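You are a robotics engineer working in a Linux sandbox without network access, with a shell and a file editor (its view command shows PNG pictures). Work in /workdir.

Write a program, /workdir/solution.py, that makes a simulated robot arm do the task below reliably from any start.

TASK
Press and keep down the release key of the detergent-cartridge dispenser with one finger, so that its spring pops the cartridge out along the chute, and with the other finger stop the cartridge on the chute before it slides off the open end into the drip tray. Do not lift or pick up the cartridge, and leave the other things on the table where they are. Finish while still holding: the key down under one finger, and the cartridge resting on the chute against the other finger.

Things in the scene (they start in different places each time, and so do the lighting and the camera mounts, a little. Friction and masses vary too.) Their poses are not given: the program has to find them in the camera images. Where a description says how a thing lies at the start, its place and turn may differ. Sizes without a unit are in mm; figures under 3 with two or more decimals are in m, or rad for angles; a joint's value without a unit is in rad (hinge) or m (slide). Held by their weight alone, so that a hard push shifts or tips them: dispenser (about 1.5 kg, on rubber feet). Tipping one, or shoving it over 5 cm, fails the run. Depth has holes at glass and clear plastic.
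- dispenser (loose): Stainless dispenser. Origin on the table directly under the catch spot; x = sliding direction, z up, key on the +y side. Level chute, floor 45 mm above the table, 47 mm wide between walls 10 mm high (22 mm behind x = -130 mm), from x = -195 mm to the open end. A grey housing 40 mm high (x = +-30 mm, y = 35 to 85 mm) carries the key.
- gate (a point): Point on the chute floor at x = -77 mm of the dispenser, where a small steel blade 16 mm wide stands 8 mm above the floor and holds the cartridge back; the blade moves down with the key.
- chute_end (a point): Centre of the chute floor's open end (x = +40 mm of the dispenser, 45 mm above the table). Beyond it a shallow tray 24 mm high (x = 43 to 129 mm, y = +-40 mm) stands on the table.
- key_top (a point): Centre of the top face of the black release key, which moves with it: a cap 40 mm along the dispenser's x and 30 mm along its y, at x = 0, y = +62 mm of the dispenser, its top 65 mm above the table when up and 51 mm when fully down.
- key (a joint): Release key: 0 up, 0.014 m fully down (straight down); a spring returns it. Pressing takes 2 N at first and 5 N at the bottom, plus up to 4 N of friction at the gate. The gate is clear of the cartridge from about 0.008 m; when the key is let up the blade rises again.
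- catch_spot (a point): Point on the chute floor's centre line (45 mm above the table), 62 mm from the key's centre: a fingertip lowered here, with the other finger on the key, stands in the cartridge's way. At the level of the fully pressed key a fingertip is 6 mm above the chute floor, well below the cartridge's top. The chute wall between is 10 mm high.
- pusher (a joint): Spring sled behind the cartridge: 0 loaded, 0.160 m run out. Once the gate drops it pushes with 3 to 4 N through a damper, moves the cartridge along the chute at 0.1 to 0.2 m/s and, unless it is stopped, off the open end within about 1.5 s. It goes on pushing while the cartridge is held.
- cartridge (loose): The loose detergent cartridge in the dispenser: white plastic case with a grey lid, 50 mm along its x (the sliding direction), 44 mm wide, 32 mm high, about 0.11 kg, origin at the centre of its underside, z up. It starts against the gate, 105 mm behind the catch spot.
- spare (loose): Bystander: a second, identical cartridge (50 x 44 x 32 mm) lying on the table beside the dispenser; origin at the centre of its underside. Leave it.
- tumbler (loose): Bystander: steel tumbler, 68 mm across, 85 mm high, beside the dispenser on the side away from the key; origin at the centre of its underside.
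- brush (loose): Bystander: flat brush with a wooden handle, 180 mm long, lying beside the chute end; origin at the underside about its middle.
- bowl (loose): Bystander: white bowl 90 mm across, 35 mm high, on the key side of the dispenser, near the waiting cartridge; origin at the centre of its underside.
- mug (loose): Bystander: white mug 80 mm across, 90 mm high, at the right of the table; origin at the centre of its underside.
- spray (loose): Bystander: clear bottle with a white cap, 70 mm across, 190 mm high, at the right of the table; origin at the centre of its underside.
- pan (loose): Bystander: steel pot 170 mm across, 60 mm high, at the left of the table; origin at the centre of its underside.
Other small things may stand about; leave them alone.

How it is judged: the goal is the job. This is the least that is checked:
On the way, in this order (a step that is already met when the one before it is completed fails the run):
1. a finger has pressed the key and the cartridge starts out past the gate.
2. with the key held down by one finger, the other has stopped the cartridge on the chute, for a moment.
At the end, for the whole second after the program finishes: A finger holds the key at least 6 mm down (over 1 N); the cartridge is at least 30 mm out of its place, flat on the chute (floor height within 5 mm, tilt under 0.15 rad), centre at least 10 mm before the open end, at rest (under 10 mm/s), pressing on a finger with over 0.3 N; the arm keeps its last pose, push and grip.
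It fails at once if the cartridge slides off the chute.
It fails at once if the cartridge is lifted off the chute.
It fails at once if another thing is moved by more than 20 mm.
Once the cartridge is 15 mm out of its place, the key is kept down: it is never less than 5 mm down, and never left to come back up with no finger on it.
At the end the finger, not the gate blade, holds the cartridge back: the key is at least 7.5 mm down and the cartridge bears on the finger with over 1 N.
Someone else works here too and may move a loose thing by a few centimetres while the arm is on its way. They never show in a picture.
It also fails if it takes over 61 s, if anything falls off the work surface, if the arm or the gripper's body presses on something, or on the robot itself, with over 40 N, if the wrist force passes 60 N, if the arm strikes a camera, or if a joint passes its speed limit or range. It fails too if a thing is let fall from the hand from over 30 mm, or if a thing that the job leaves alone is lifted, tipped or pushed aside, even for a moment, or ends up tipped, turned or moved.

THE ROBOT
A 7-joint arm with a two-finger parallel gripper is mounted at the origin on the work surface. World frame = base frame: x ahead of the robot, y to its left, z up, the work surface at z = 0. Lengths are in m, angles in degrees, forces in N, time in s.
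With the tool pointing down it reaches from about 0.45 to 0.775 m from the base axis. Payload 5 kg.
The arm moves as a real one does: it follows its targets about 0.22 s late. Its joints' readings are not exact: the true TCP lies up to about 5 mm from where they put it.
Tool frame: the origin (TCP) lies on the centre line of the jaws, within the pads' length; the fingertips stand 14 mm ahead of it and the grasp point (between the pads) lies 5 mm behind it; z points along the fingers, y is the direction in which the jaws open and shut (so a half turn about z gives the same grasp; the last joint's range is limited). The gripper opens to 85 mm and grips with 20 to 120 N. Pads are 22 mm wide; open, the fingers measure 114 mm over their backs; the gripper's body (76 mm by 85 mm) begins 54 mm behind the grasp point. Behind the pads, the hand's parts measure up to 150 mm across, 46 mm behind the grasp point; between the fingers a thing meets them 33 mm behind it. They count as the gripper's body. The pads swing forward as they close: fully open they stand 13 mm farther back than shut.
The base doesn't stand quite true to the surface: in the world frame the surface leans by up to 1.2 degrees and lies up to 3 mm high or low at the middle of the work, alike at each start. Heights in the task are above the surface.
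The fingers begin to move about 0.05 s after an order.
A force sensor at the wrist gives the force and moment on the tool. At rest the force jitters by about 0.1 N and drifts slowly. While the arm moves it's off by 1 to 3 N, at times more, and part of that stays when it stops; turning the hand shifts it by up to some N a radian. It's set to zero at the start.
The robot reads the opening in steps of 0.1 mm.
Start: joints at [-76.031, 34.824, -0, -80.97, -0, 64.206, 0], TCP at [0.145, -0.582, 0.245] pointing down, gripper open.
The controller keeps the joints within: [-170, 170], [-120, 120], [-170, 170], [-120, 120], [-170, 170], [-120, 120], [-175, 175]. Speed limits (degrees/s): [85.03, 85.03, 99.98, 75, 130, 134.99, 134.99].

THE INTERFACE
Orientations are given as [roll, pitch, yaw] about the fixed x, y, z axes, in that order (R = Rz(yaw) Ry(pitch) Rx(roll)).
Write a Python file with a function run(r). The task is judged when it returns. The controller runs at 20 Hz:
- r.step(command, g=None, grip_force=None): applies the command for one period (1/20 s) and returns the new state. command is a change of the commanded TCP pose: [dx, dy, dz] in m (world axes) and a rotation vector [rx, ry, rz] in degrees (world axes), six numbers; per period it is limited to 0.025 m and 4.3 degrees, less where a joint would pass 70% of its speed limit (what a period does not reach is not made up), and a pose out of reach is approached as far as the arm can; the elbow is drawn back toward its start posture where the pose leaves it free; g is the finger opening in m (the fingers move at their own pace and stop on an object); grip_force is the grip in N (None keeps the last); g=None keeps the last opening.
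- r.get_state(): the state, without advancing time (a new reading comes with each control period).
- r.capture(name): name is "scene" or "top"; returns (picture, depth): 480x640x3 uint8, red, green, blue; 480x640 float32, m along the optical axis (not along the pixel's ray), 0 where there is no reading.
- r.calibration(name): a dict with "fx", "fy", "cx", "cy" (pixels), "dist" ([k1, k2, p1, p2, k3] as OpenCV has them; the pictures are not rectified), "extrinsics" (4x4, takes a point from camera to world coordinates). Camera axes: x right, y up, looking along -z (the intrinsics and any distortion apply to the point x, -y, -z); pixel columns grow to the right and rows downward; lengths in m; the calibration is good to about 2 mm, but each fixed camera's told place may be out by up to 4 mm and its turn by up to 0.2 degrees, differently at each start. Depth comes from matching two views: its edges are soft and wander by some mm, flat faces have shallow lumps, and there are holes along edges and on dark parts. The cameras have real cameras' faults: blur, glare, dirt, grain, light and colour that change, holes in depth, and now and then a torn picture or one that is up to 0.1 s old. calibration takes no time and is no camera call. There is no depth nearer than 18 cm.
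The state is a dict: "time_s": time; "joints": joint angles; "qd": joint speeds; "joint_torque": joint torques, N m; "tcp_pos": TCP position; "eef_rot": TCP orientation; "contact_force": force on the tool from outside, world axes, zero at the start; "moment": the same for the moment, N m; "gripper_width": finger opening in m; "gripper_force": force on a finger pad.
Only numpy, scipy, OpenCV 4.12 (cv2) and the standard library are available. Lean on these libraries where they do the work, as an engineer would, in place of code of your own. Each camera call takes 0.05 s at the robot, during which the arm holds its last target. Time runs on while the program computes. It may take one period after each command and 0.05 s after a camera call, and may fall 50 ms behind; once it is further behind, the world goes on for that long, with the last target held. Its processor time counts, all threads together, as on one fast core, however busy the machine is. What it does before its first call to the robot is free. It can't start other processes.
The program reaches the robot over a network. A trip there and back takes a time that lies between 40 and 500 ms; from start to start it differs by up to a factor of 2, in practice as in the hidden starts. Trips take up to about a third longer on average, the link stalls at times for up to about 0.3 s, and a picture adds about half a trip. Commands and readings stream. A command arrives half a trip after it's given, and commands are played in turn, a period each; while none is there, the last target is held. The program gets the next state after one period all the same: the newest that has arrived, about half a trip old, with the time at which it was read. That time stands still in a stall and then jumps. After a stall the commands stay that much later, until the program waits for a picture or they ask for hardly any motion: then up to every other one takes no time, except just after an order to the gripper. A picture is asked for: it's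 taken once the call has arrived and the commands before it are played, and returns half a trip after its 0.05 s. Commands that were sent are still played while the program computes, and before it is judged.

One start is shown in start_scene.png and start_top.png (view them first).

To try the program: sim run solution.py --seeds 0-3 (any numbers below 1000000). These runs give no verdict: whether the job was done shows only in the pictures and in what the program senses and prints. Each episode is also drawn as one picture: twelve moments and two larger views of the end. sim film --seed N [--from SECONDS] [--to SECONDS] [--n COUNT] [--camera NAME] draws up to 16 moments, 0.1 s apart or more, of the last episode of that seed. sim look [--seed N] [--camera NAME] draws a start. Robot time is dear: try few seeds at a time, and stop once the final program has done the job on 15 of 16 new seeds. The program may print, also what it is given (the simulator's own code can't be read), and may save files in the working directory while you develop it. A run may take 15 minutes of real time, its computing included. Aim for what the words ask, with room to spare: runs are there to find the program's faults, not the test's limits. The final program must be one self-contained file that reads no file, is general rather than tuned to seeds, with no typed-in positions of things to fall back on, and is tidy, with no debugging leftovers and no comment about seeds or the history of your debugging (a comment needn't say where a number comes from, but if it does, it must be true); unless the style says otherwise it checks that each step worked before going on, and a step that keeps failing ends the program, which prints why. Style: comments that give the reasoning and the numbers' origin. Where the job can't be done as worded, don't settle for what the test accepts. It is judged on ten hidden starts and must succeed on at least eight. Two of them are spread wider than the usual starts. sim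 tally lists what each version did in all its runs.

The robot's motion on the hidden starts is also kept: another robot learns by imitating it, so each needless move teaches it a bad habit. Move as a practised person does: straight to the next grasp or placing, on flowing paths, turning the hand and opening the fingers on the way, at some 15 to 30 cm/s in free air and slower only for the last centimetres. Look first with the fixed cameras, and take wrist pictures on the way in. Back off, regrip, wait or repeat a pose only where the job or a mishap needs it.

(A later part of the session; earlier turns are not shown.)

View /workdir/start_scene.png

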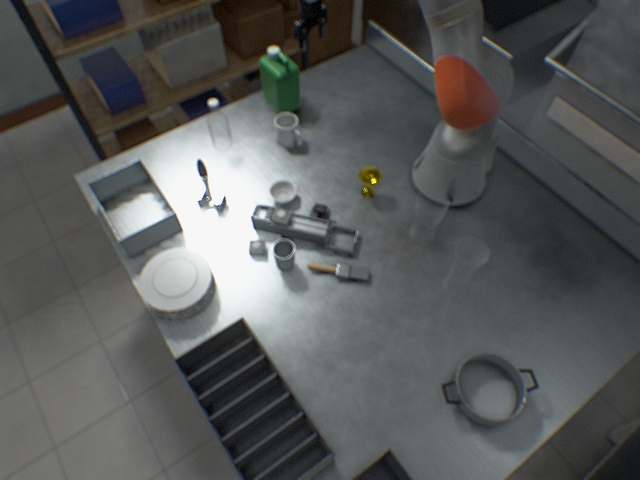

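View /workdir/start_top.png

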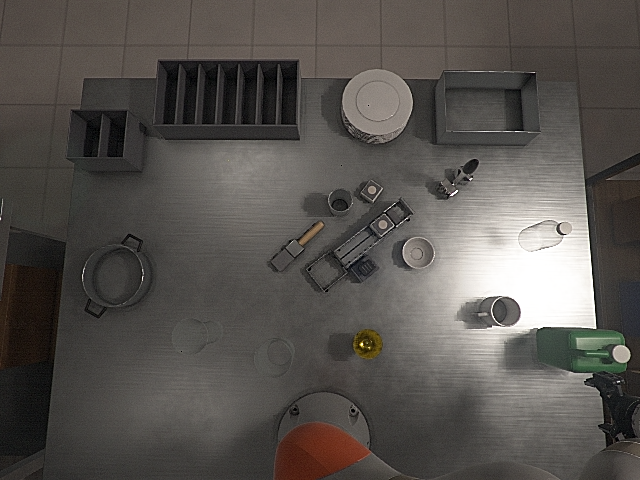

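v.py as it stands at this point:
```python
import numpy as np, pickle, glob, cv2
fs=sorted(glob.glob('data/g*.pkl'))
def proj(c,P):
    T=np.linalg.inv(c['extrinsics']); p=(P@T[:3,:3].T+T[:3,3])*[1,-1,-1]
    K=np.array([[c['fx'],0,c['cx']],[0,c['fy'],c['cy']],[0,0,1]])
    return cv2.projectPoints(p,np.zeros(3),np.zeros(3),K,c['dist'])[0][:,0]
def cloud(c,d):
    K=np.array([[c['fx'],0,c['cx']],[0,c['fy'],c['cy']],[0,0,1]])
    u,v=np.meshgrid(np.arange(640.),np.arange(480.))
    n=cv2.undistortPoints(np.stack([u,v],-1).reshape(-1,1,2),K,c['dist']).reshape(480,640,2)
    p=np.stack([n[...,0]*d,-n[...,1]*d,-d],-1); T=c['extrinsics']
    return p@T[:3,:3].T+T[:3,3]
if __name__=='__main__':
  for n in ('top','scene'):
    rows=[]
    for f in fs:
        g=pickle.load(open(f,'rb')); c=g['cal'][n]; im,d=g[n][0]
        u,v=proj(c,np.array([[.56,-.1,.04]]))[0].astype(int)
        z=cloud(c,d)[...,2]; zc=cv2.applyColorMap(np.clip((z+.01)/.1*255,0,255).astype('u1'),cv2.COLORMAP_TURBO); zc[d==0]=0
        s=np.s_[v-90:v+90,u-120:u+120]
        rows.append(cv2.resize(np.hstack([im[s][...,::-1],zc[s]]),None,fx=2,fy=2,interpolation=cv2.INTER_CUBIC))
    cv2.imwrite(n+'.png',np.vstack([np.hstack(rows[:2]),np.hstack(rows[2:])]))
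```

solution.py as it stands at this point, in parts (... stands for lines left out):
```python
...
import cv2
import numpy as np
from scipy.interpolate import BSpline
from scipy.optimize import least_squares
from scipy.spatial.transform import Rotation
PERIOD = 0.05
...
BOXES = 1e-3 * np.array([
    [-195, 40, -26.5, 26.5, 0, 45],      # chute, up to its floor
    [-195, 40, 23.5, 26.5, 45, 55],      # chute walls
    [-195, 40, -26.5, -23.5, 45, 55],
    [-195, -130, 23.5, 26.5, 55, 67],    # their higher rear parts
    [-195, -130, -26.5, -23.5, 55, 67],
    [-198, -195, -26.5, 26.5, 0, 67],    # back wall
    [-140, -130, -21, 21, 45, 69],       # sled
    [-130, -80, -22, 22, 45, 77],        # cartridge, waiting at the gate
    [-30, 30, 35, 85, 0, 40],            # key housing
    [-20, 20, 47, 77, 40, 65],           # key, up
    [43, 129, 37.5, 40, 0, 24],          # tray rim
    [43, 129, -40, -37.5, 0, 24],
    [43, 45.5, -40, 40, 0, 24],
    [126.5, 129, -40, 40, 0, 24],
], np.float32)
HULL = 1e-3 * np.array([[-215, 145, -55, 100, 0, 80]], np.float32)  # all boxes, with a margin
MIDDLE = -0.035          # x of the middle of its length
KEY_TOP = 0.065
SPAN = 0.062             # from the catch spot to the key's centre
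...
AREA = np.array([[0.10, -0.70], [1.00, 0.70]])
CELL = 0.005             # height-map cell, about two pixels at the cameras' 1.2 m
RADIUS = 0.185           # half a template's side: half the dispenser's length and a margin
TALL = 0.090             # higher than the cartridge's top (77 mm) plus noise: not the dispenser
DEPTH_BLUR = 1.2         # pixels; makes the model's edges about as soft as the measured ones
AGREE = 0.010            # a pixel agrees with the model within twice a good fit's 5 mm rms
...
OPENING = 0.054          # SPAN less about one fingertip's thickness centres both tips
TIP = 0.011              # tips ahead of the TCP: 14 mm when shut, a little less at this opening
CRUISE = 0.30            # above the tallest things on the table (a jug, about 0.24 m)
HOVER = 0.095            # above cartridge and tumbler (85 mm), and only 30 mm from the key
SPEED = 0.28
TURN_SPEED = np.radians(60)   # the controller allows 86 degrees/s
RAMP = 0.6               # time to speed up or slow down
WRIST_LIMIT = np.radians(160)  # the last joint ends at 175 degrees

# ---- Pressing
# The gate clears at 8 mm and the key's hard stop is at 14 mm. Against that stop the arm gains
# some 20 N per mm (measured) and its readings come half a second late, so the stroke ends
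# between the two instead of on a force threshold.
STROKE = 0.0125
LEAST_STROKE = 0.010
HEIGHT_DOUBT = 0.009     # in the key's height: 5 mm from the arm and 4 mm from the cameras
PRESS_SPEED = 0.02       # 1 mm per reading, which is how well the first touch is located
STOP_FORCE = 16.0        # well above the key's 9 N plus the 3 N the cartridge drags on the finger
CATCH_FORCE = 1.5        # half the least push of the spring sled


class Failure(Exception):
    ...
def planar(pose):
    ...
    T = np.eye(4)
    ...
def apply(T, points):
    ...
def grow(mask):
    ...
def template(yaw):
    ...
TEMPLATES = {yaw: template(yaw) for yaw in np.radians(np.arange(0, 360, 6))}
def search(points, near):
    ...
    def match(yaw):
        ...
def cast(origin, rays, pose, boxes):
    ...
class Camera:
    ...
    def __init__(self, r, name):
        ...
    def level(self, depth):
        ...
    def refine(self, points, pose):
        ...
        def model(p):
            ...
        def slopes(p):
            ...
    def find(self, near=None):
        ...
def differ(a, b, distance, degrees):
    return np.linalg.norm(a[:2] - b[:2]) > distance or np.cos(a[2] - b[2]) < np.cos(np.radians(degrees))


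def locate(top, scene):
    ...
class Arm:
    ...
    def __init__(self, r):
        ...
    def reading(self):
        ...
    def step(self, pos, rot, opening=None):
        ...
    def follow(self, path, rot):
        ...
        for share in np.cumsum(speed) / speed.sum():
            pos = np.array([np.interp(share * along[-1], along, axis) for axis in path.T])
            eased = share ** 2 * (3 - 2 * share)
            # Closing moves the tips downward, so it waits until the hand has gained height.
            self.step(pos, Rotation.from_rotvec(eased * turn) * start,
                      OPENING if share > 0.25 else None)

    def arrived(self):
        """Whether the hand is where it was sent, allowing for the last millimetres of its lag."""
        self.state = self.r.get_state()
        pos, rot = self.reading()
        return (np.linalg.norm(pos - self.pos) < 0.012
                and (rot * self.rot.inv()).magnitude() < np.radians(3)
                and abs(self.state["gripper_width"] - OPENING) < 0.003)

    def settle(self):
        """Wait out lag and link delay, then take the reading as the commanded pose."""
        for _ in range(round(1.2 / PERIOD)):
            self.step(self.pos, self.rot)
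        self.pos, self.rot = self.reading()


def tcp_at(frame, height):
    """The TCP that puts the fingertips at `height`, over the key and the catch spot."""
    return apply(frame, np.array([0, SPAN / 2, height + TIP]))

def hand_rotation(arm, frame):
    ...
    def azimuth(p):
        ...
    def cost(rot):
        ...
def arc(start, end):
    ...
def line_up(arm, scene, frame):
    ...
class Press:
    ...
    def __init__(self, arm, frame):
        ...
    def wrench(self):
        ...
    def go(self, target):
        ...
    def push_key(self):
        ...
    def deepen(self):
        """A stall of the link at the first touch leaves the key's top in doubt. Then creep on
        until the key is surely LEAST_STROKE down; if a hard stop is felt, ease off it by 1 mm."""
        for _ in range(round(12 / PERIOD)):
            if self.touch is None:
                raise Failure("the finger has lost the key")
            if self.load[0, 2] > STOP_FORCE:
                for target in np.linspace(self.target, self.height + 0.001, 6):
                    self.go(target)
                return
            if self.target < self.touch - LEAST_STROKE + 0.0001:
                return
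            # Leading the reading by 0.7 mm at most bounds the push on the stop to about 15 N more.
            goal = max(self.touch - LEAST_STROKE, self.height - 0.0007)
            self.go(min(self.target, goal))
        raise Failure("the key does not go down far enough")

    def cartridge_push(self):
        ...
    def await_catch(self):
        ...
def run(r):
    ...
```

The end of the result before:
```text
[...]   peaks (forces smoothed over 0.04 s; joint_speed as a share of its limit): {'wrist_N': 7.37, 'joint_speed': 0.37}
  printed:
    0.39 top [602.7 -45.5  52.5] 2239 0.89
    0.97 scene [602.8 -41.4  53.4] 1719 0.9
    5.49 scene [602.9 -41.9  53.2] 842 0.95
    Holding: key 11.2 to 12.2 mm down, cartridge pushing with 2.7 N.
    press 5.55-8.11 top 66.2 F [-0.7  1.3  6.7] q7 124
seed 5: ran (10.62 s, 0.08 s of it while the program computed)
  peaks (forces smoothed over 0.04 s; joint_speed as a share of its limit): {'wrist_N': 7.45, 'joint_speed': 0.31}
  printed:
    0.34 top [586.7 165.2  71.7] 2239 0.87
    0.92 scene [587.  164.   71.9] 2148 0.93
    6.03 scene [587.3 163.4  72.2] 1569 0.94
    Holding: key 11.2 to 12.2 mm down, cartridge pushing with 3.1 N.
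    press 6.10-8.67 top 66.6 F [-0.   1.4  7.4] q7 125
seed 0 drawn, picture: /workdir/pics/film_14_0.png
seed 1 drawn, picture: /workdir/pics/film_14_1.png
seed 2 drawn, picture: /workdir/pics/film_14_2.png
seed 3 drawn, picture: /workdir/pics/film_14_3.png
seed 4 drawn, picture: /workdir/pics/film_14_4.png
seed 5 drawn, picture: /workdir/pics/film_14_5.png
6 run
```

```bash
cd /workdir; cat > v2.py <<'E'
import pickle,glob,sys,numpy as np,cv2
from v import proj
fs=sorted(glob.glob('data/w*.pkl'))[-int(sys.argv[1]):]; T=[]
for f in fs:
    g=pickle.load(open(f,'rb')); u,v=proj(g['cal']['scene'],g['log'][-1][1]['tcp_pos'][None])[0].astype(int)
    c=g['caps'][-1][2][0][v-50:v+50,u-60:u+60,::-1]
    T.append(cv2.resize(cv2.normalize(c,None,0,300,cv2.NORM_MINMAX),None,fx=4,fy=4,interpolation=cv2.INTER_CUBIC))
while len(T)%4: T.append(T[0]*0)
cv2.imwrite('o.png',np.vstack([np.hstack(T[i:i+4]) for i in range(0,len(T),4)]))
if len(sys.argv)>2:
    np.set_printoptions(suppress=True,linewidth=150); print(np.round(g['pr'],2))
E
python3 v2.py 6 x
```

View /workdir/o.png

View /workdir/pics/film_14_3.png

```text
[[ 6.1  94.   96.13  0.03  0.19  0.4  -0.15  0.   74.  ]
 [ 6.17 92.   95.6  -0.08 -0.05  0.41 -0.14  0.   74.  ]
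 [ 6.22 89.   95.38 -0.16  0.07  0.46 -0.15  0.   74.  ]
 [ 6.25 85.   95.27 -0.09 -0.11  0.18 -0.08  0.   74.  ]
 [ 6.3  81.8  95.17 -0.17  0.1   0.26 -0.25  0.   74.  ]
 [ 6.37 79.24 95.09  0.1   0.07  0.13  0.04  0.   74.  ]
 [ 6.42 77.19 95.06  0.1   0.08  0.2   0.09  0.   74.  ]
 [ 6.47 75.55 94.98 -0.16 -0.09  0.31 -0.16  0.   74.  ]
 [ 6.52 74.24 94.66  0.12 -0.12  0.43  0.04  0.   74.  ]
 [ 6.57 73.19 93.87 -0.02 -0.07  0.5   0.06  0.   74.  ]
 [ 6.61 72.19 92.72 -0.06  0.05  0.13 -0.11  0.   74.  ]
 [ 6.67 71.19 90.37  0.21 -0.58  0.53 -0.16  0.   74.  ]
 [ 6.71 70.19 88.37 -0.16  0.02  0.18 -0.16  0.   74.  ]
 [ 6.77 69.19 85.4  -0.47  0.5  -0.27 -0.26  0.   74.  ]
 [ 6.81 68.19 83.33  0.02  0.23 -0.1   0.03  0.   74.  ]
 [ 6.87 67.19 80.66  0.36  0.3  -0.96  0.25  0.   74.  ]
 [ 6.91 66.19 78.96  0.09 -0.01 -0.47  0.18  0.   74.  ]
 [ 6.96 65.19 77.19  0.22 -0.06 -0.31  0.4   0.   74.  ]
 [ 7.02 64.19 75.42 -0.04 -0.05 -0.24 -0.03  0.   74.  ]
 [ 7.06 63.25 74.31 -0.09  0.22  0.21  0.07  0.   74.  ]
 [ 7.12 62.64 72.89 -0.5   0.16  0.07 -0.33  0.   72.89]
 [ 7.16 61.85 71.94 -0.29  0.21  0.16 -0.31  0.   71.94]
 [ 7.22 61.01 70.67 -0.29 -0.06  0.11 -0.21  0.   70.67]
 [ 7.23 60.01 70.32 -0.07  0.   -0.09  0.    0.   70.32]
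 [ 7.32 59.25 68.59  0.07  0.19  0.33  0.03  0.   68.59]
 [ 7.37 58.25 67.56  0.1  -0.21  0.09  0.08  0.   67.56]
 [ 7.42 57.46 66.55 -0.1   0.19  0.12 -0.06  0.   66.55]
 [ 7.47 56.95 65.58 -0.19  0.14  2.65  0.08  1.27 66.55]
 [ 7.51 55.95 64.85  0.02  0.34  2.73  0.31  1.33 66.55]
 [ 7.57 55.29 63.86 -0.3   0.44  2.87  0.11  1.41 66.55]
 [ 7.62 54.85 63.02 -0.67  0.49  2.78 -0.11  1.49 66.55]
 [ 7.67 54.57 62.16 -0.24  0.84  2.99  0.13  1.58 66.55]
 [ 7.72 54.39 61.3  -0.41  0.73  3.32  0.04  1.68 66.55]
 [ 7.76 54.27 60.58 -0.22  0.58  3.49  0.05  1.76 66.55]
 [ 7.8  54.2  59.85 -0.22  0.86  3.88  0.09  1.83 66.55]
 [ 7.83 54.2  59.3  -0.33  0.79  3.62  0.08  1.88 66.55]
 [ 7.92 54.2  57.98 -0.35  0.51  3.95 -0.    2.   66.55]
 [ 7.96 54.2  57.32 -0.2   0.79  3.26  0.1   1.7  66.55]
 [ 8.02 54.2  56.51  0.13  0.43  3.47  0.16  1.77 66.55]
 [ 8.06 54.2  56.03  0.1   0.47  3.69  0.15  1.81 66.55]
 [ 8.12 54.2  55.47 -0.37  0.5   3.63  0.05  1.86 66.55]
 [ 8.17 54.2  55.11 -0.12  0.72  3.99  0.09  1.89 66.55]
 [ 8.21 54.2  54.88 -0.2   0.73  4.12  0.13  1.91 66.55]
 [ 8.27 54.2  54.65 -0.14  0.74  3.86  0.08  1.93 66.55]
 [ 8.32 54.2  54.52 -0.88  1.55  4.15  1.78  4.21 66.55]
 [ 8.37 54.2  54.47  0.18  1.14  6.32  3.29  3.58 66.55]
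 [ 8.42 54.2  54.45  0.12  1.56  7.36  3.13  3.54 66.55]
 [ 8.46 54.2  54.44 -0.01  1.43  6.9   3.17  3.51 66.55]
 [ 8.52 54.2  54.42  0.01  1.48  7.09  3.05  3.53 66.55]
 [ 8.54 54.2  54.41  0.11  1.57  7.41  3.26  3.52 66.55]
 [ 8.62 54.2  54.4   0.11  1.4   7.08  3.28  3.53 66.55]
 [ 8.67 54.2  54.4  -0.04  1.35  7.4   3.12  3.52 66.55]]
```

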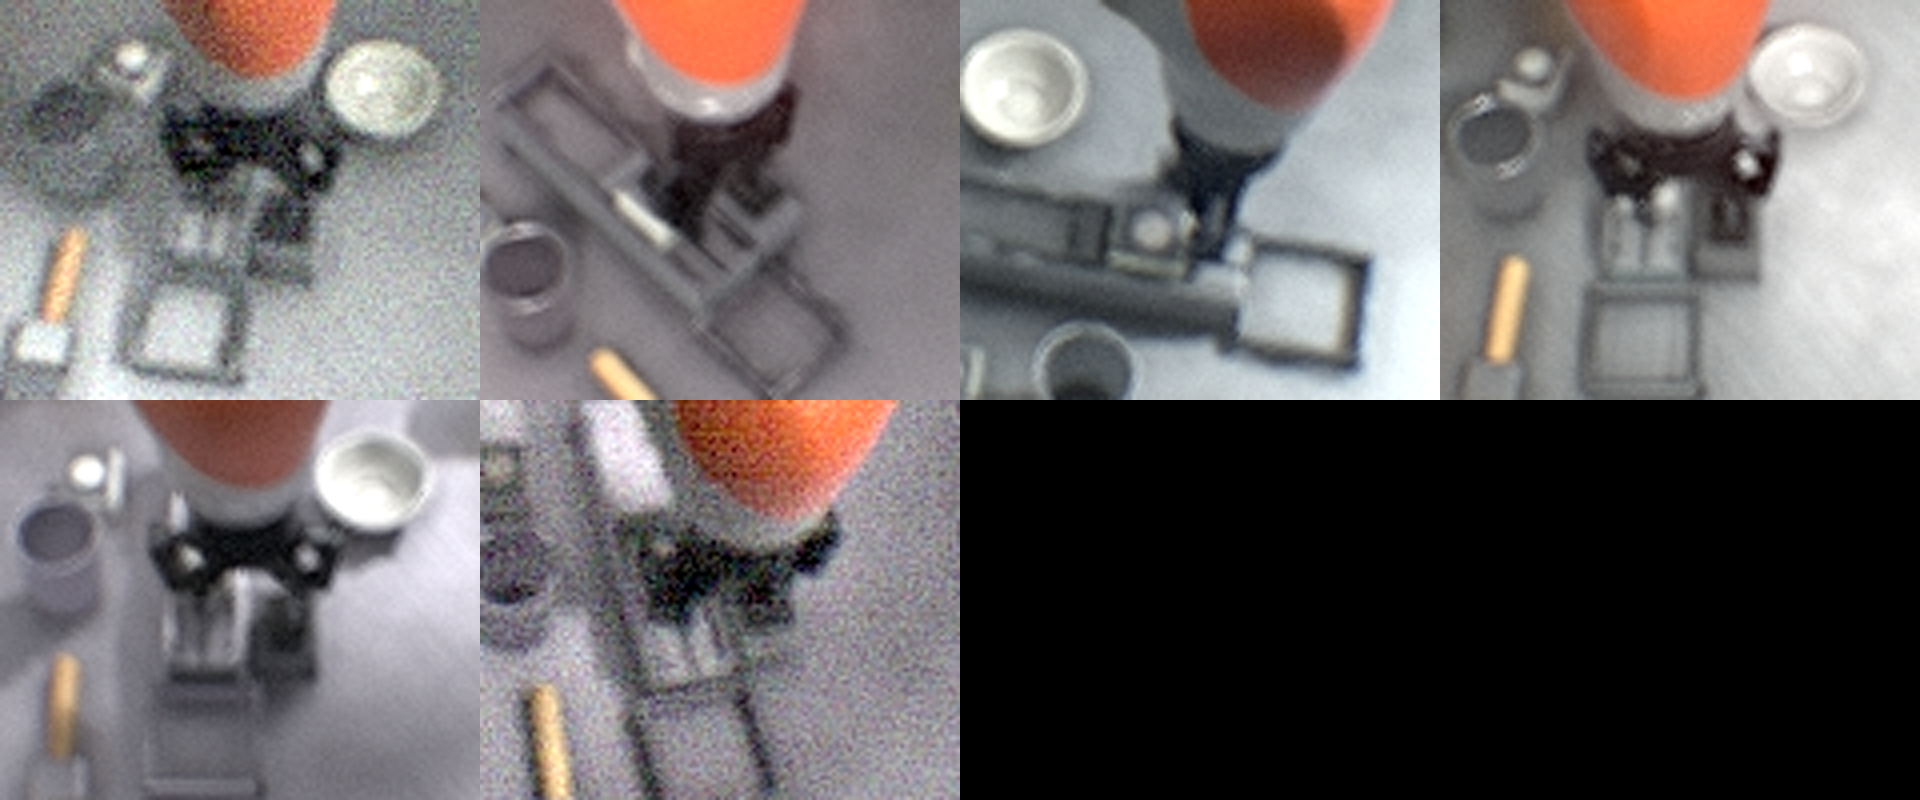

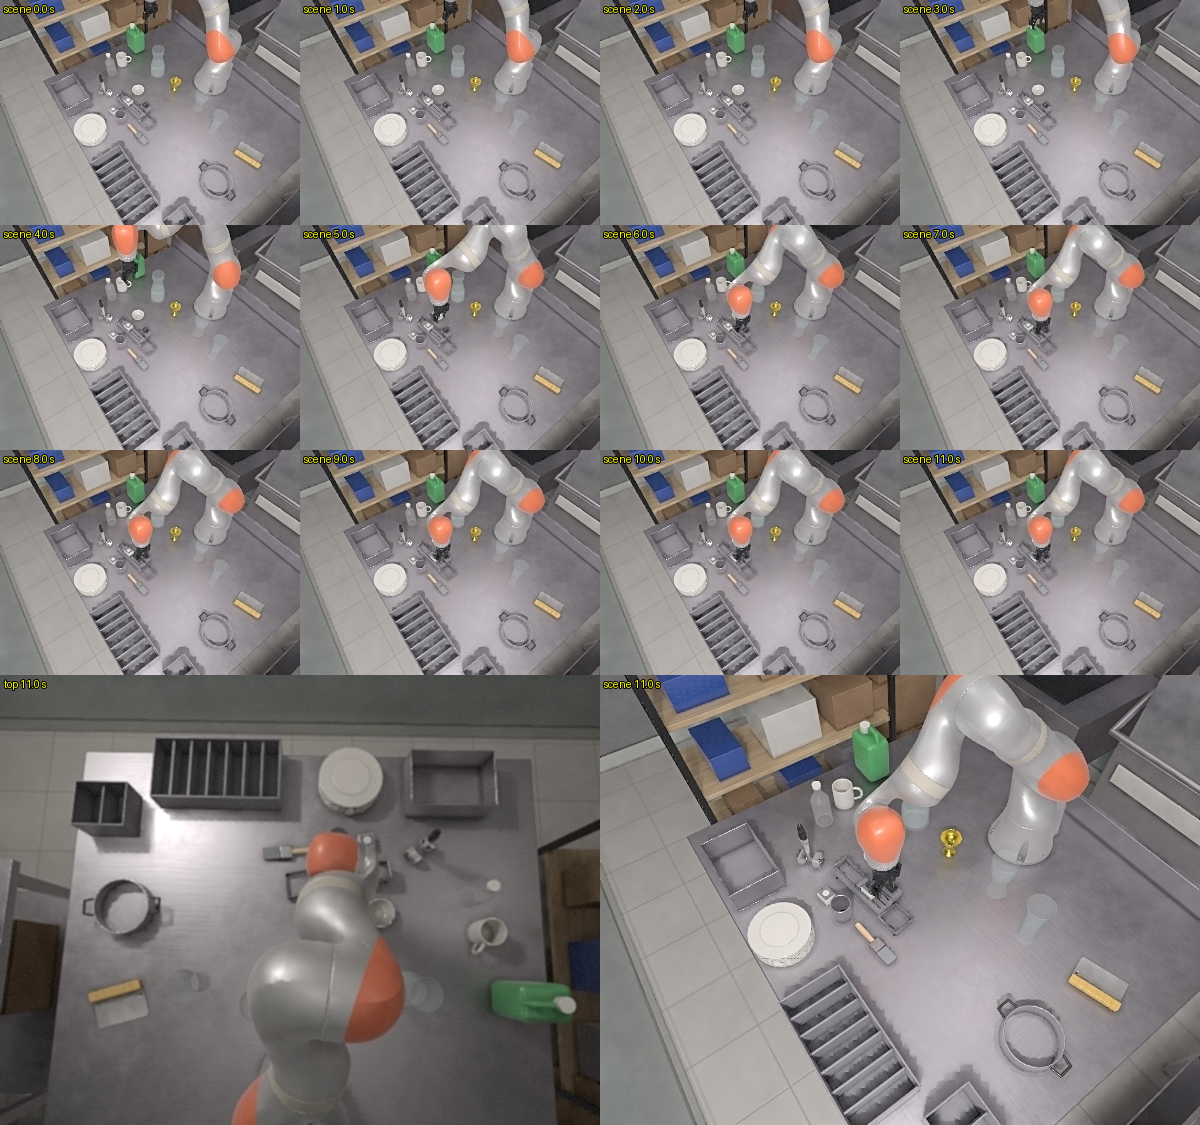

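```bash
cd /workdir; python3 - <<'E'
s=open('solution.py').read()
a=s.index("    def arrived(self):"); b=s.index("    def settle(self):")
s=s[:a]+'''    def arrived(self):
        """Whether the hand is where it was sent, allowing for the last millimetres of its lag.
        A reading that says no may be stale from a stall of the link, so that is given 0.5 s."""
        self.state = self.r.get_state()
        for _ in range(round(0.5 / PERIOD)):
            pos, rot = self.reading()
            if (np.linalg.norm(pos - self.pos) < 0.012
                    and (rot * self.rot.inv()).magnitude() < np.radians(3)
                    and abs(self.state["gripper_width"] - OPENING) < 0.003):
                return True
            self.step(self.pos, self.rot)
        return False

'''+s[b:]
s=s.replace("for _ in range(round(1.2 / PERIOD)):","for _ in range(round(0.8 / PERIOD)):")
s=s.replace('''    return np.linalg.norm(a[:2] - b[:2]) > distance or np.cos(a[2] - b[2]) < np.cos(np.radians(degrees))''','''    """Whether two poses on the table are farther apart than this, in place or in turn."""
    return (np.linalg.norm(a[:2] - b[:2]) > distance
            or np.cos(a[2] - b[2]) < np.cos(np.radians(degrees)))''')
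open('solution.py','w').write(s)
E
cat > inj.txt <<'E'

_locate=locate
def locate(top,scene):
    f=_locate(top,scene); g=np.random.default_rng(int(abs(f[0,3])*1e6)); a=g.uniform(0,6.28)
    d=planar([.04*np.cos(a),.04*np.sin(a),g.uniform(-.2,.2)]); print('inject',np.round(d[:2,3],3))
    T=planar(scene.pose)@d; scene.pose=np.r_[T[:2,3],np.arctan2(T[1,0],T[0,0])]
    return f@d
_st=Arm.step
def st(s,pos,rot,opening=None):
    old=s.state; _st(s,pos,rot,opening)
    if not hasattr(s,'n') and s.state['gripper_force']>.5: s.n=8
    if getattr(s,'n',0)>0: s.n-=1; s.state=old
Arm.step=st
E
cat solution.py inj.txt wrap.txt > dev.py
python3 - <<'E'
import pickle,glob,numpy as np,cv2
T=[]
for f in sorted(glob.glob('data/w*.pkl')):
    g=pickle.load(open(f,'rb')); a,b=g['caps'][1][2][1],g['caps'][-1][2][1]
    T.append(cv2.applyColorMap(np.clip(((a-b)*(a>0)*(b>0)+.04)/.08*255,0,255).astype('u1'),cv2.COLORMAP_TURBO))
cv2.imwrite('h.png',np.vstack([np.hstack(T[:3]),np.hstack(T[3:6])]))
E
sim run dev.py --seeds 6-9; python3 v2.py 4 x
```

View /workdir/h.png

```text
seed 6: ran (17.05 s, 0.17 s of it while the program computed)
  peaks (forces smoothed over 0.04 s; joint_speed as a share of its limit): {'wrist_N': 24.65, 'joint_speed': 0.32}
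  printed:
    0.48 top [522.8  20.9  80.7] 2193 0.88
    1.38 scene [531.   25.1  79.6] 1948 0.94
    inject [0.01  0.039]
    5.98 scene [530.8  25.   80.1] 1850 0.93
    The dispenser has been moved; following it.
    7.36 scene [531.   24.5  80.1] 1571 0.93
    Holding: key 8.5 to 14.1 mm down, cartridge pushing with 3.4 N.
    press 7.40-14.91 top 62.8 F [0.6 1.2 3.7] q7 102
seed 7: ran (18.09 s, 0.16 s of it while the program computed)
  peaks (forces smoothed over 0.04 s; joint_speed as a share of its limit): {'wrist_N': 13.49, 'joint_speed': 0.32}
  printed:
    0.57 top [521.6 214.   66.6] 2180 0.85
    1.35 scene [521.2 216.   66.3] 2308 0.92
    inject [-0.035 -0.019]
    6.64 scene [521.1 216.3  66.6] 1582 0.95
    The dispenser has been moved; following it.
    8.18 scene [521.1 215.9  66.5] 1796 0.92
    Holding: key 9.5 to 15.0 mm down, cartridge pushing with 2.8 N.
    press 8.22-15.82 top 64.3 F [-0.8  1.5  9.5] q7 137
seed 8: ran (17.39 s, 0.15 s of it while the program computed)
  peaks (forces smoothed over 0.04 s; joint_speed as a share of its limit): {'wrist_N': 22.25, 'joint_speed': 0.29}
  printed:
    0.46 top [606.5 108.7 117.8] 2154 0.9
    1.08 scene [609.5 110.7 118.6] 2405 0.91
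    inject [-0.031 -0.025]
    6.15 scene [610.2 109.4 118.1] 2027 0.92
    The dispenser has been moved; following it.
    7.51 scene [609.8 109.5 118.2] 1934 0.93
    Holding: key 7.9 to 14.6 mm down, cartridge pushing with 3.5 N.
    press 7.55-15.35 top 65.9 F [1.3 1.2 4.1] q7 71
seed 9: ran (15.77 s, 0.21 s of it while the program computed)
  peaks (forces smoothed over 0.04 s; joint_speed as a share of its limit): {'wrist_N': 23.7, 'joint_speed': 0.3}
  printed:
    0.43 top [580.7 -58.3 116.9] 2205 0.87
    1.06 scene [574.2 -56.2 117.2] 2038 0.94
    inject [0.015 0.037]
    5.27 scene [574.5 -57.5 117.1] 1911 0.91
    The dispenser has been moved; following it.
    6.57 scene [574.9 -57.5 117. ] 1801 0.92
    Holding: key 6.3 to 14.8 mm down, cartridge pushing with 3.4 N.
    press 6.62-13.78 top 68.4 F [1.2 1.5 4.5] q7 55
seed 6 drawn, picture: /workdir/pics/film_18_6.png
seed 7 drawn, picture: /workdir/pics/film_18_7.png
seed 8 drawn, picture: /workdir/pics/film_18_8.png
seed 9 drawn, picture: /workdir/pics/film_18_9.png
4 run
[[ 8.22 94.   95.   ... -0.14  0.   74.  ]
 [ 8.27 92.   95.   ... -0.17  0.   74.  ]
 [ 8.33 89.   95.   ... -0.04  0.   74.  ]
 ...
 [15.73 48.83 49.27 ...  2.92  4.08 64.27]
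 [15.78 48.83 49.24 ...  3.01  4.47 64.27]
 [15.82 48.83 49.22 ...  2.8   4.88 64.27]]
```

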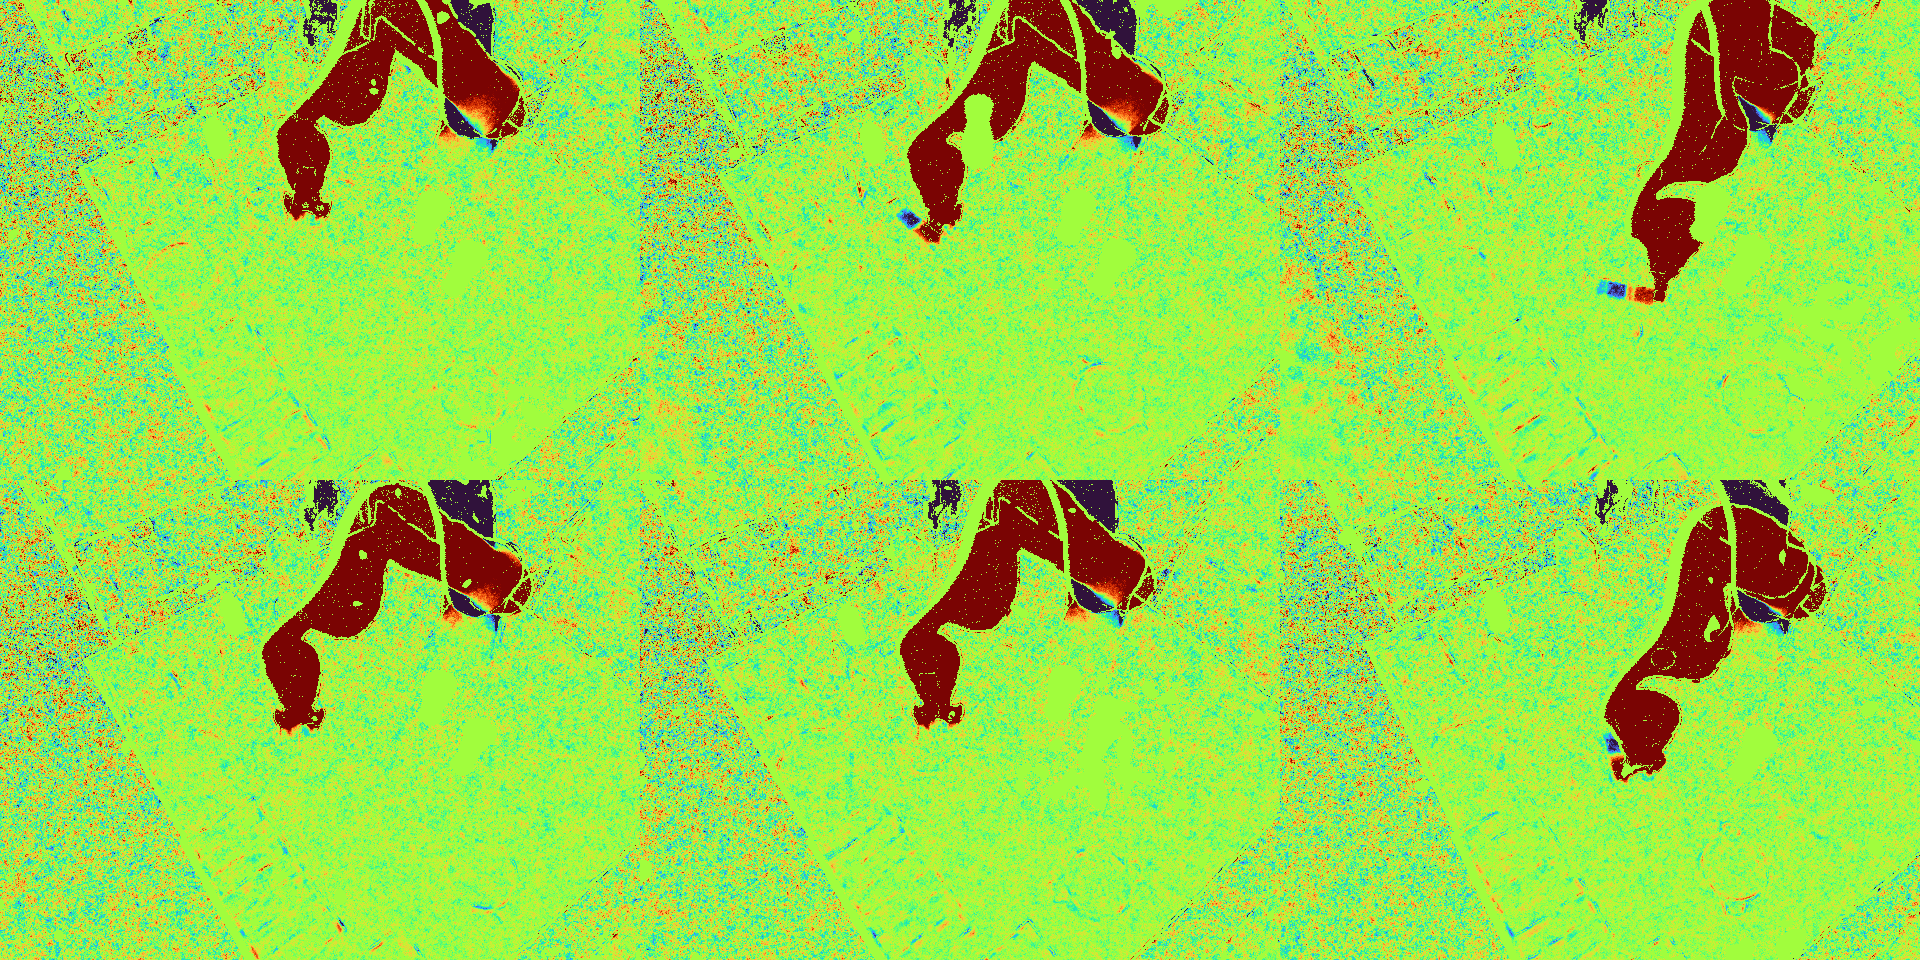

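```bash
cd /workdir; python3 - <<'E'
s=open('solution.py').read()
s=s.replace("STROKE = 0.0125\nLEAST_STROKE = 0.010\n","KEY_TRAVEL = 0.014\nSTROKE = 0.0125\nLEAST_STROKE = 0.0095\n")
s=s.replace('''            # Leading the reading by 0.7 mm at most bounds the push on the stop to about 15 N more.
            goal = max(self.touch - LEAST_STROKE, self.height - 0.0007)
            self.go(min(self.target, goal))
''','''            # Up to 0.5 mm before the earliest the stop can come, the way is free. Beyond that,
            # leading the reading by only 0.7 mm bounds the push on the stop to about 15 N more.
            safe = min(self.free - KEY_TRAVEL + 0.0005, self.height - 0.0007)
            self.go(min(self.target, max(self.touch - LEAST_STROKE, safe)))
''')
open('solution.py','w').write(s)
E
cat solution.py inj.txt wrap.txt > dev.py; sim run dev.py --seeds 8-9 | grep -v picture; sim run solution.py --seeds 100-107
```

```text
seed 8: ran (16.04 s, 0.15 s of it while the program computed)
  peaks (forces smoothed over 0.04 s; joint_speed as a share of its limit): {'wrist_N': 21.87, 'joint_speed': 0.29}
  printed:
    0.46 top [606.5 108.7 117.8] 2154 0.9
    1.08 scene [609.5 110.7 118.6] 2405 0.91
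    inject [-0.031 -0.025]
    6.15 scene [610.2 109.4 118.1] 2027 0.92
    The dispenser has been moved; following it.
    7.51 scene [609.8 109.5 118.2] 1934 0.93
    Holding: key 7.8 to 14.5 mm down, cartridge pushing with 3.3 N.
    press 7.55-13.98 top 65.9 F [0.9 1.4 4.2] q7 71
seed 9: ran (14.17 s, 0.08 s of it while the program computed)
  peaks (forces smoothed over 0.04 s; joint_speed as a share of its limit): {'wrist_N': 23.53, 'joint_speed': 0.3}
  printed:
    0.38 top [580.9 -59.  116.9] 2190 0.86
    0.98 scene [574.6 -56.9 117. ] 2015 0.91
    inject [0.03  0.026]
    5.17 scene [574.4 -57.1 117. ] 1831 0.94
    The dispenser has been moved; following it.
    6.45 scene [574.4 -57.7 117.4] 1799 0.92
    Holding: key 6.9 to 14.5 mm down, cartridge pushing with 3.6 N.
    press 6.51-12.16 top 68.1 F [1.2 1.5 4.2] q7 55
2 run
seed 100: ran (9.68 s, 0.06 s of it while the program computed)
  peaks (forces smoothed over 0.04 s; joint_speed as a share of its limit): {'wrist_N': 7.14, 'joint_speed': 0.37}
  printed:
    Holding: key 11.0 to 12.1 mm down, cartridge pushing with 2.6 N.
seed 101: ran (9.26 s, 0.12 s of it while the program computed)
  peaks (forces smoothed over 0.04 s; joint_speed as a share of its limit): {'wrist_N': 7.3, 'joint_speed': 0.3}
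  printed:
    Holding: key 11.0 to 12.2 mm down, cartridge pushing with 3.3 N.
seed 102: ran (9.71 s, 0.08 s of it while the program computed)
  peaks (forces smoothed over 0.04 s; joint_speed as a share of its limit): {'wrist_N': 7.69, 'joint_speed': 0.31}
  printed:
    Holding: key 11.2 to 12.2 mm down, cartridge pushing with 3.0 N.
seed 103: ran (9.64 s, 0.1 s of it while the program computed)
  peaks (forces smoothed over 0.04 s; joint_speed as a share of its limit): {'wrist_N': 8.58, 'joint_speed': 0.3}
  printed:
    Holding: key 11.2 to 12.2 mm down, cartridge pushing with 3.4 N.
seed 104: ran (10.21 s, 0.14 s of it while the program computed)
  peaks (forces smoothed over 0.04 s; joint_speed as a share of its limit): {'wrist_N': 7.73, 'joint_speed': 0.36}
  printed:
    Holding: key 11.2 to 12.2 mm down, cartridge pushing with 2.8 N.
seed 105: ran (9.83 s, 0.1 s of it while the program computed)
  peaks (forces smoothed over 0.04 s; joint_speed as a share of its limit): {'wrist_N': 7.48, 'joint_speed': 0.31}
  printed:
    Holding: key 11.2 to 12.2 mm down, cartridge pushing with 3.2 N.
seed 106: ran (9.67 s, 0.12 s of it while the program computed)
  peaks (forces smoothed over 0.04 s; joint_speed as a share of its limit): {'wrist_N': 8.4, 'joint_speed': 0.3}
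  printed:
    Holding: key 11.3 to 12.1 mm down, cartridge pushing with 3.6 N.
seed 107: ran (9.85 s, 0.05 s of it while the program computed)
  peaks (forces smoothed over 0.04 s; joint_speed as a share of its limit): {'wrist_N': 8.89, 'joint_speed': 0.29}
  printed:
    Holding: key 10.9 to 12.1 mm down, cartridge pushing with 3.7 N.
seed 100 drawn, picture: /workdir/pics/film_28_100.png
seed 101 drawn, picture: /workdir/pics/film_28_101.png
seed 102 drawn, picture: /workdir/pics/film_28_102.png
seed 103 drawn, picture: /workdir/pics/film_28_103.png
seed 104 drawn, picture: /workdir/pics/film_28_104.png
seed 105 drawn, picture: /workdir/pics/film_28_105.png
seed 106 drawn, picture: /workdir/pics/film_28_106.png
seed 107 drawn, picture: /workdir/pics/film_28_107.png
8 run
```

```bash
cd /workdir; sim run solution.py --seeds 108-115; python3 - <<'E'
import glob,cv2,numpy as np
fs=sorted(glob.glob('pics/film_*_1[01][0-9].png'),key=lambda f:f[-7:])
T=[cv2.resize(cv2.imread(f)[675+100:675+360,600+170:600+450],None,fx=1.7,fy=1.7,interpolation=cv2.INTER_CUBIC) for f in fs]
cv2.imwrite('o.png',np.vstack([np.hstack(T[i:i+4]) for i in range(0,16,4)]))
E
sim tally
```

View /workdir/o.png

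```text
seed 108: ran (11.26 s, 0.07 s of it while the program computed)
  peaks (forces smoothed over 0.04 s; joint_speed as a share of its limit): {'wrist_N': 7.99, 'joint_speed': 0.32}
  printed:
    Holding: key 11.5 to 12.2 mm down, cartridge pushing with 2.9 N.
seed 109: ran (10.97 s, 0.06 s of it while the program computed)
  peaks (forces smoothed over 0.04 s; joint_speed as a share of its limit): {'wrist_N': 8.0, 'joint_speed': 0.31}
  printed:
    Holding: key 11.3 to 12.2 mm down, cartridge pushing with 2.8 N.
seed 110: ran (8.97 s, 0.07 s of it while the program computed)
  peaks (forces smoothed over 0.04 s; joint_speed as a share of its limit): {'wrist_N': 7.99, 'joint_speed': 0.31}
  printed:
    Holding: key 11.2 to 12.2 mm down, cartridge pushing with 3.0 N.
seed 111: ran (10.14 s, 0.07 s of it while the program computed)
  peaks (forces smoothed over 0.04 s; joint_speed as a share of its limit): {'wrist_N': 8.44, 'joint_speed': 0.29}
  printed:
    Holding: key 11.5 to 12.2 mm down, cartridge pushing with 3.4 N.
seed 112: ran (11.49 s, 0.07 s of it while the program computed)
  peaks (forces smoothed over 0.04 s; joint_speed as a share of its limit): {'wrist_N': 7.5, 'joint_speed': 0.36}
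  printed:
    Holding: key 11.8 to 12.1 mm down, cartridge pushing with 2.6 N.
seed 113: ran (9.33 s, 0.12 s of it while the program computed)
  peaks (forces smoothed over 0.04 s; joint_speed as a share of its limit): {'wrist_N': 8.5, 'joint_speed': 0.3}
  printed:
    Holding: key 11.4 to 12.2 mm down, cartridge pushing with 3.2 N.
seed 114: ran (10.42 s)
  peaks (forces smoothed over 0.04 s; joint_speed as a share of its limit): {'wrist_N': 8.91, 'joint_speed': 0.3}
  printed:
    Holding: key 11.5 to 12.2 mm down, cartridge pushing with 3.6 N.
seed 115: ran (10.11 s, 0.1 s of it while the program computed)
  peaks (forces smoothed over 0.04 s; joint_speed as a share of its limit): {'wrist_N': 8.16, 'joint_speed': 0.3}
  printed:
    Holding: key 11.6 to 12.2 mm down, cartridge pushing with 3.0 N.
seed 108 drawn, picture: /workdir/pics/film_36_108.png
seed 109 drawn, picture: /workdir/pics/film_36_109.png
seed 110 drawn, picture: /workdir/pics/film_36_110.png
seed 111 drawn, picture: /workdir/pics/film_36_111.png
seed 112 drawn, picture: /workdir/pics/film_36_112.png
seed 113 drawn, picture: /workdir/pics/film_36_113.png
seed 114 drawn, picture: /workdir/pics/film_36_114.png
seed 115 drawn, picture: /workdir/pics/film_36_115.png
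8 run
version 1, grab.py: 4 runs, on seeds 0-3; peak wrist force 0 N, highest fall 0 mm, largest shift of a thing to be left alone 0 mm
version 2, exp.py: 2 runs, on seeds 0-1; peak wrist force 62 N, highest fall 0 mm, largest shift of a thing to be left alone 0 mm
version 3, exp.py: 2 runs, on seeds 1-2; peak wrist force 43 N, highest fall 0 mm, largest shift of a thing to be left alone 0 mm
version 4, dev.py: 6 runs, on seeds 0-5; peak wrist force 8 N, highest fall 0 mm, largest shift of a thing to be left alone 0 mm
version 5, dev.py: 4 runs, on seeds 6-9; peak wrist force 25 N, highest fall 0 mm, largest shift of a thing to be left alone 0 mm
version 6, dev.py: 2 runs, on seeds 8-9; peak wrist force 24 N, highest fall 0 mm, largest shift of a thing to be left alone 0 mm
version 7, solution.py as it stands: 16 runs, on seeds 100-115; peak wrist force 9 N, highest fall 0 mm, largest shift of a thing to be left alone 0 mm
```

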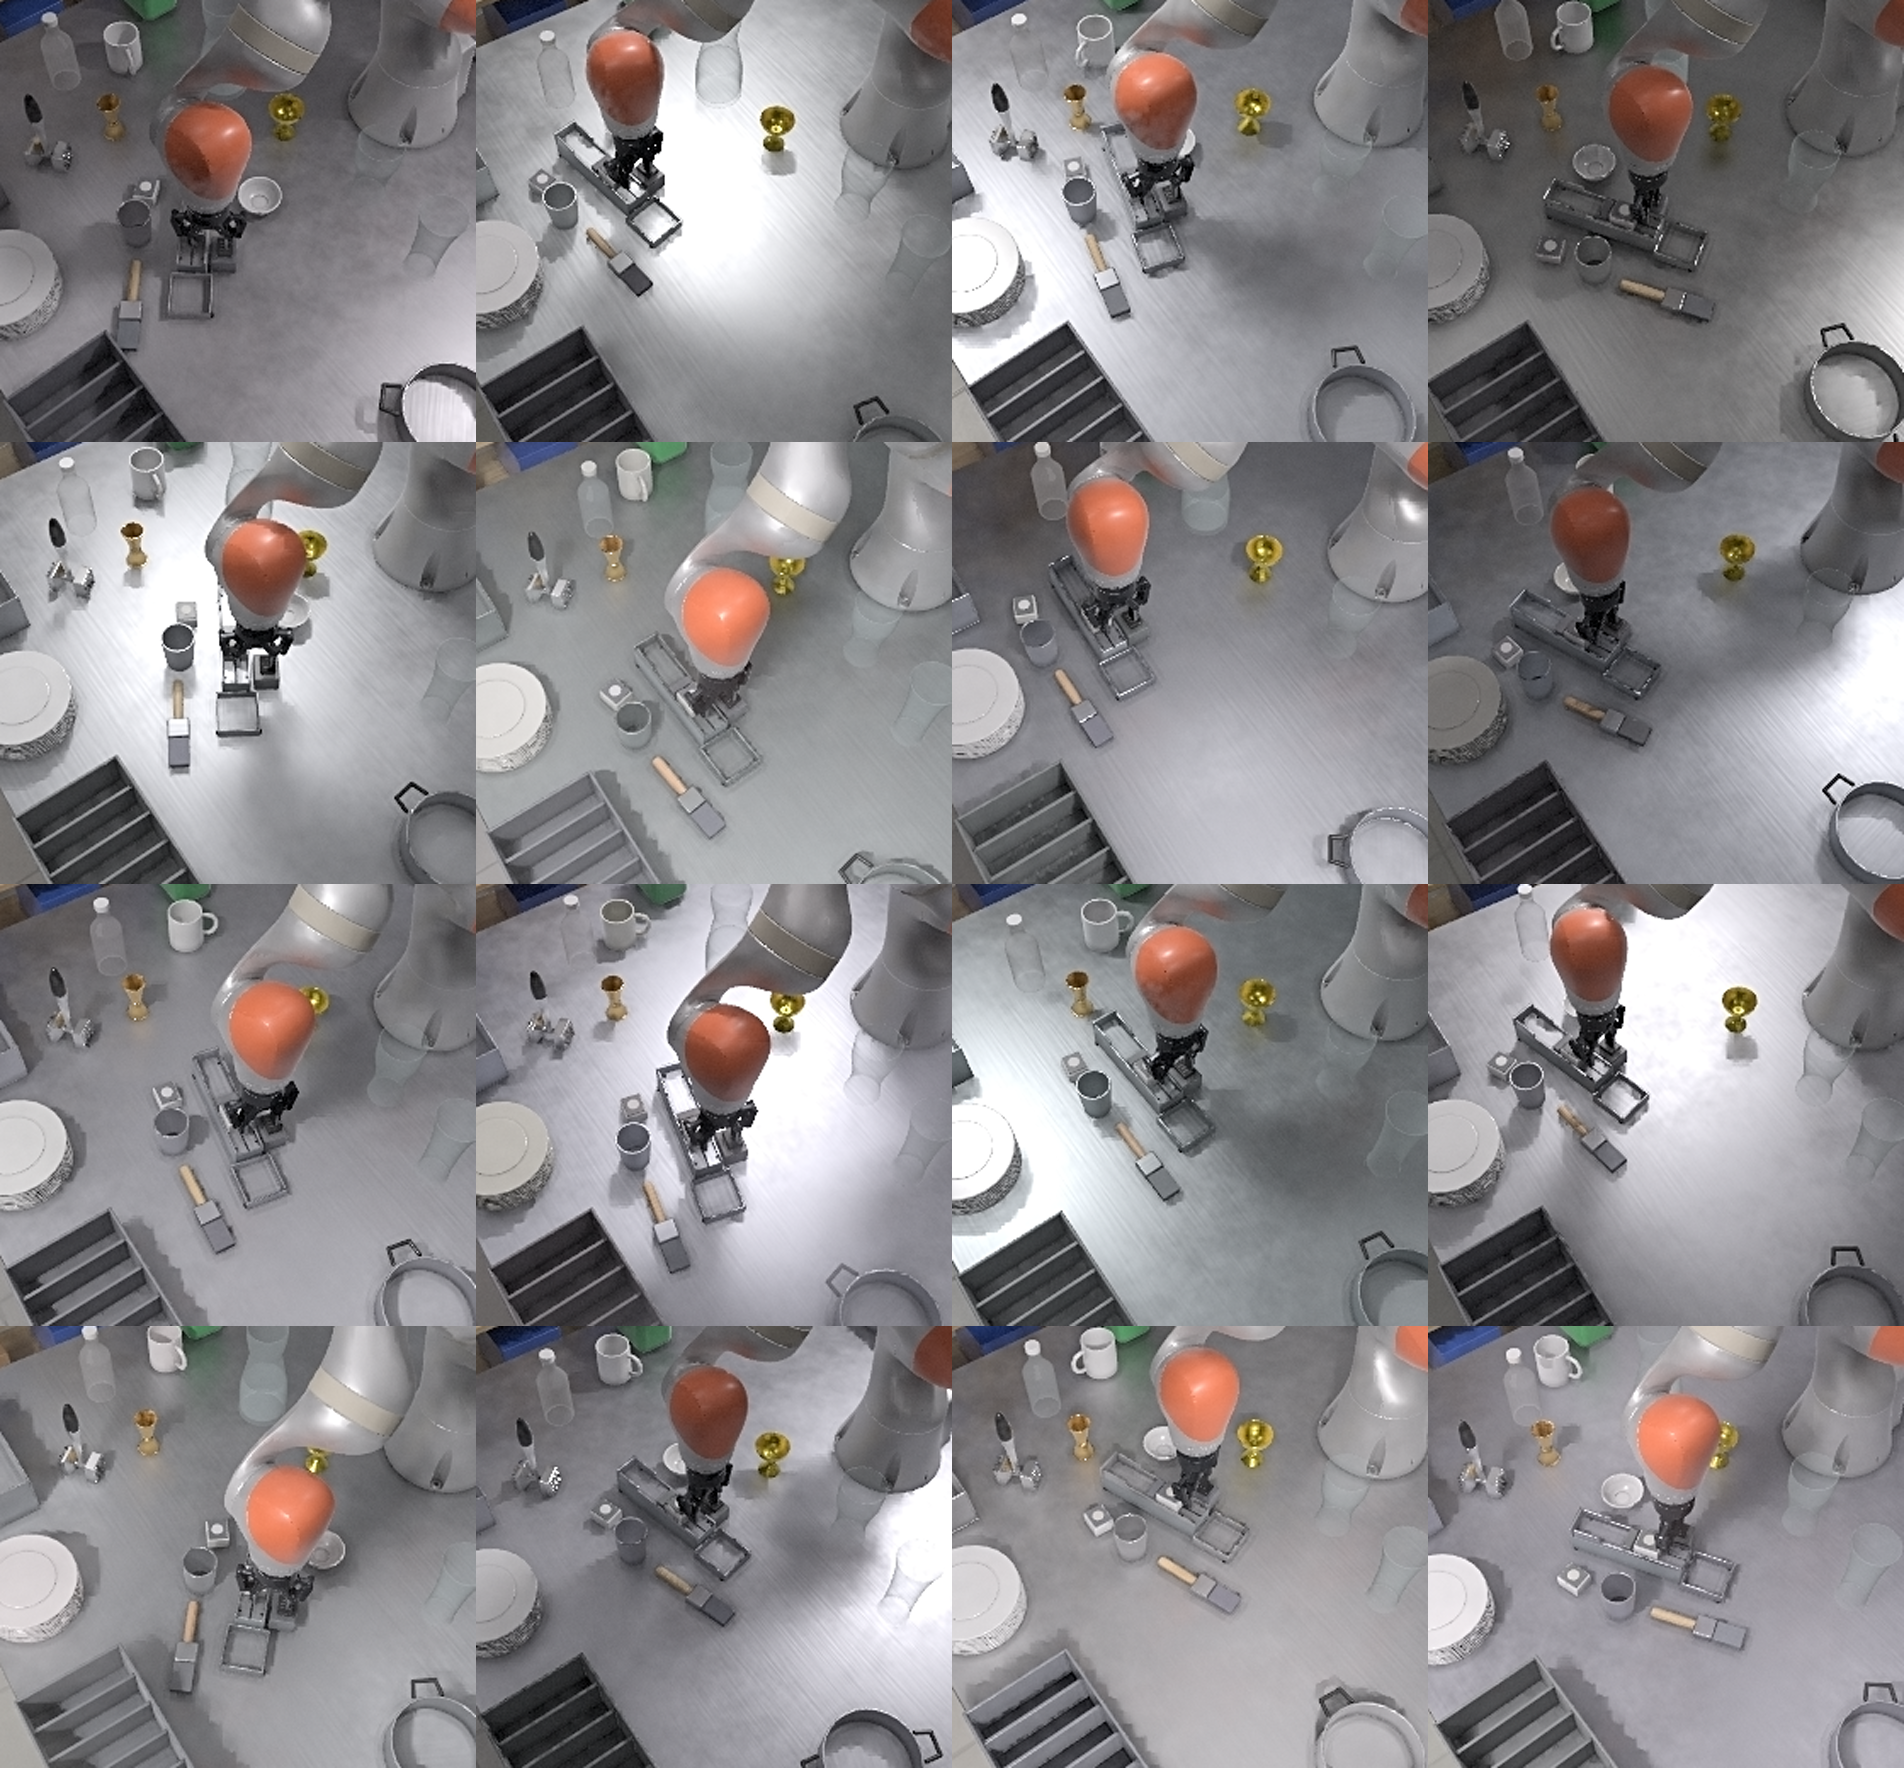

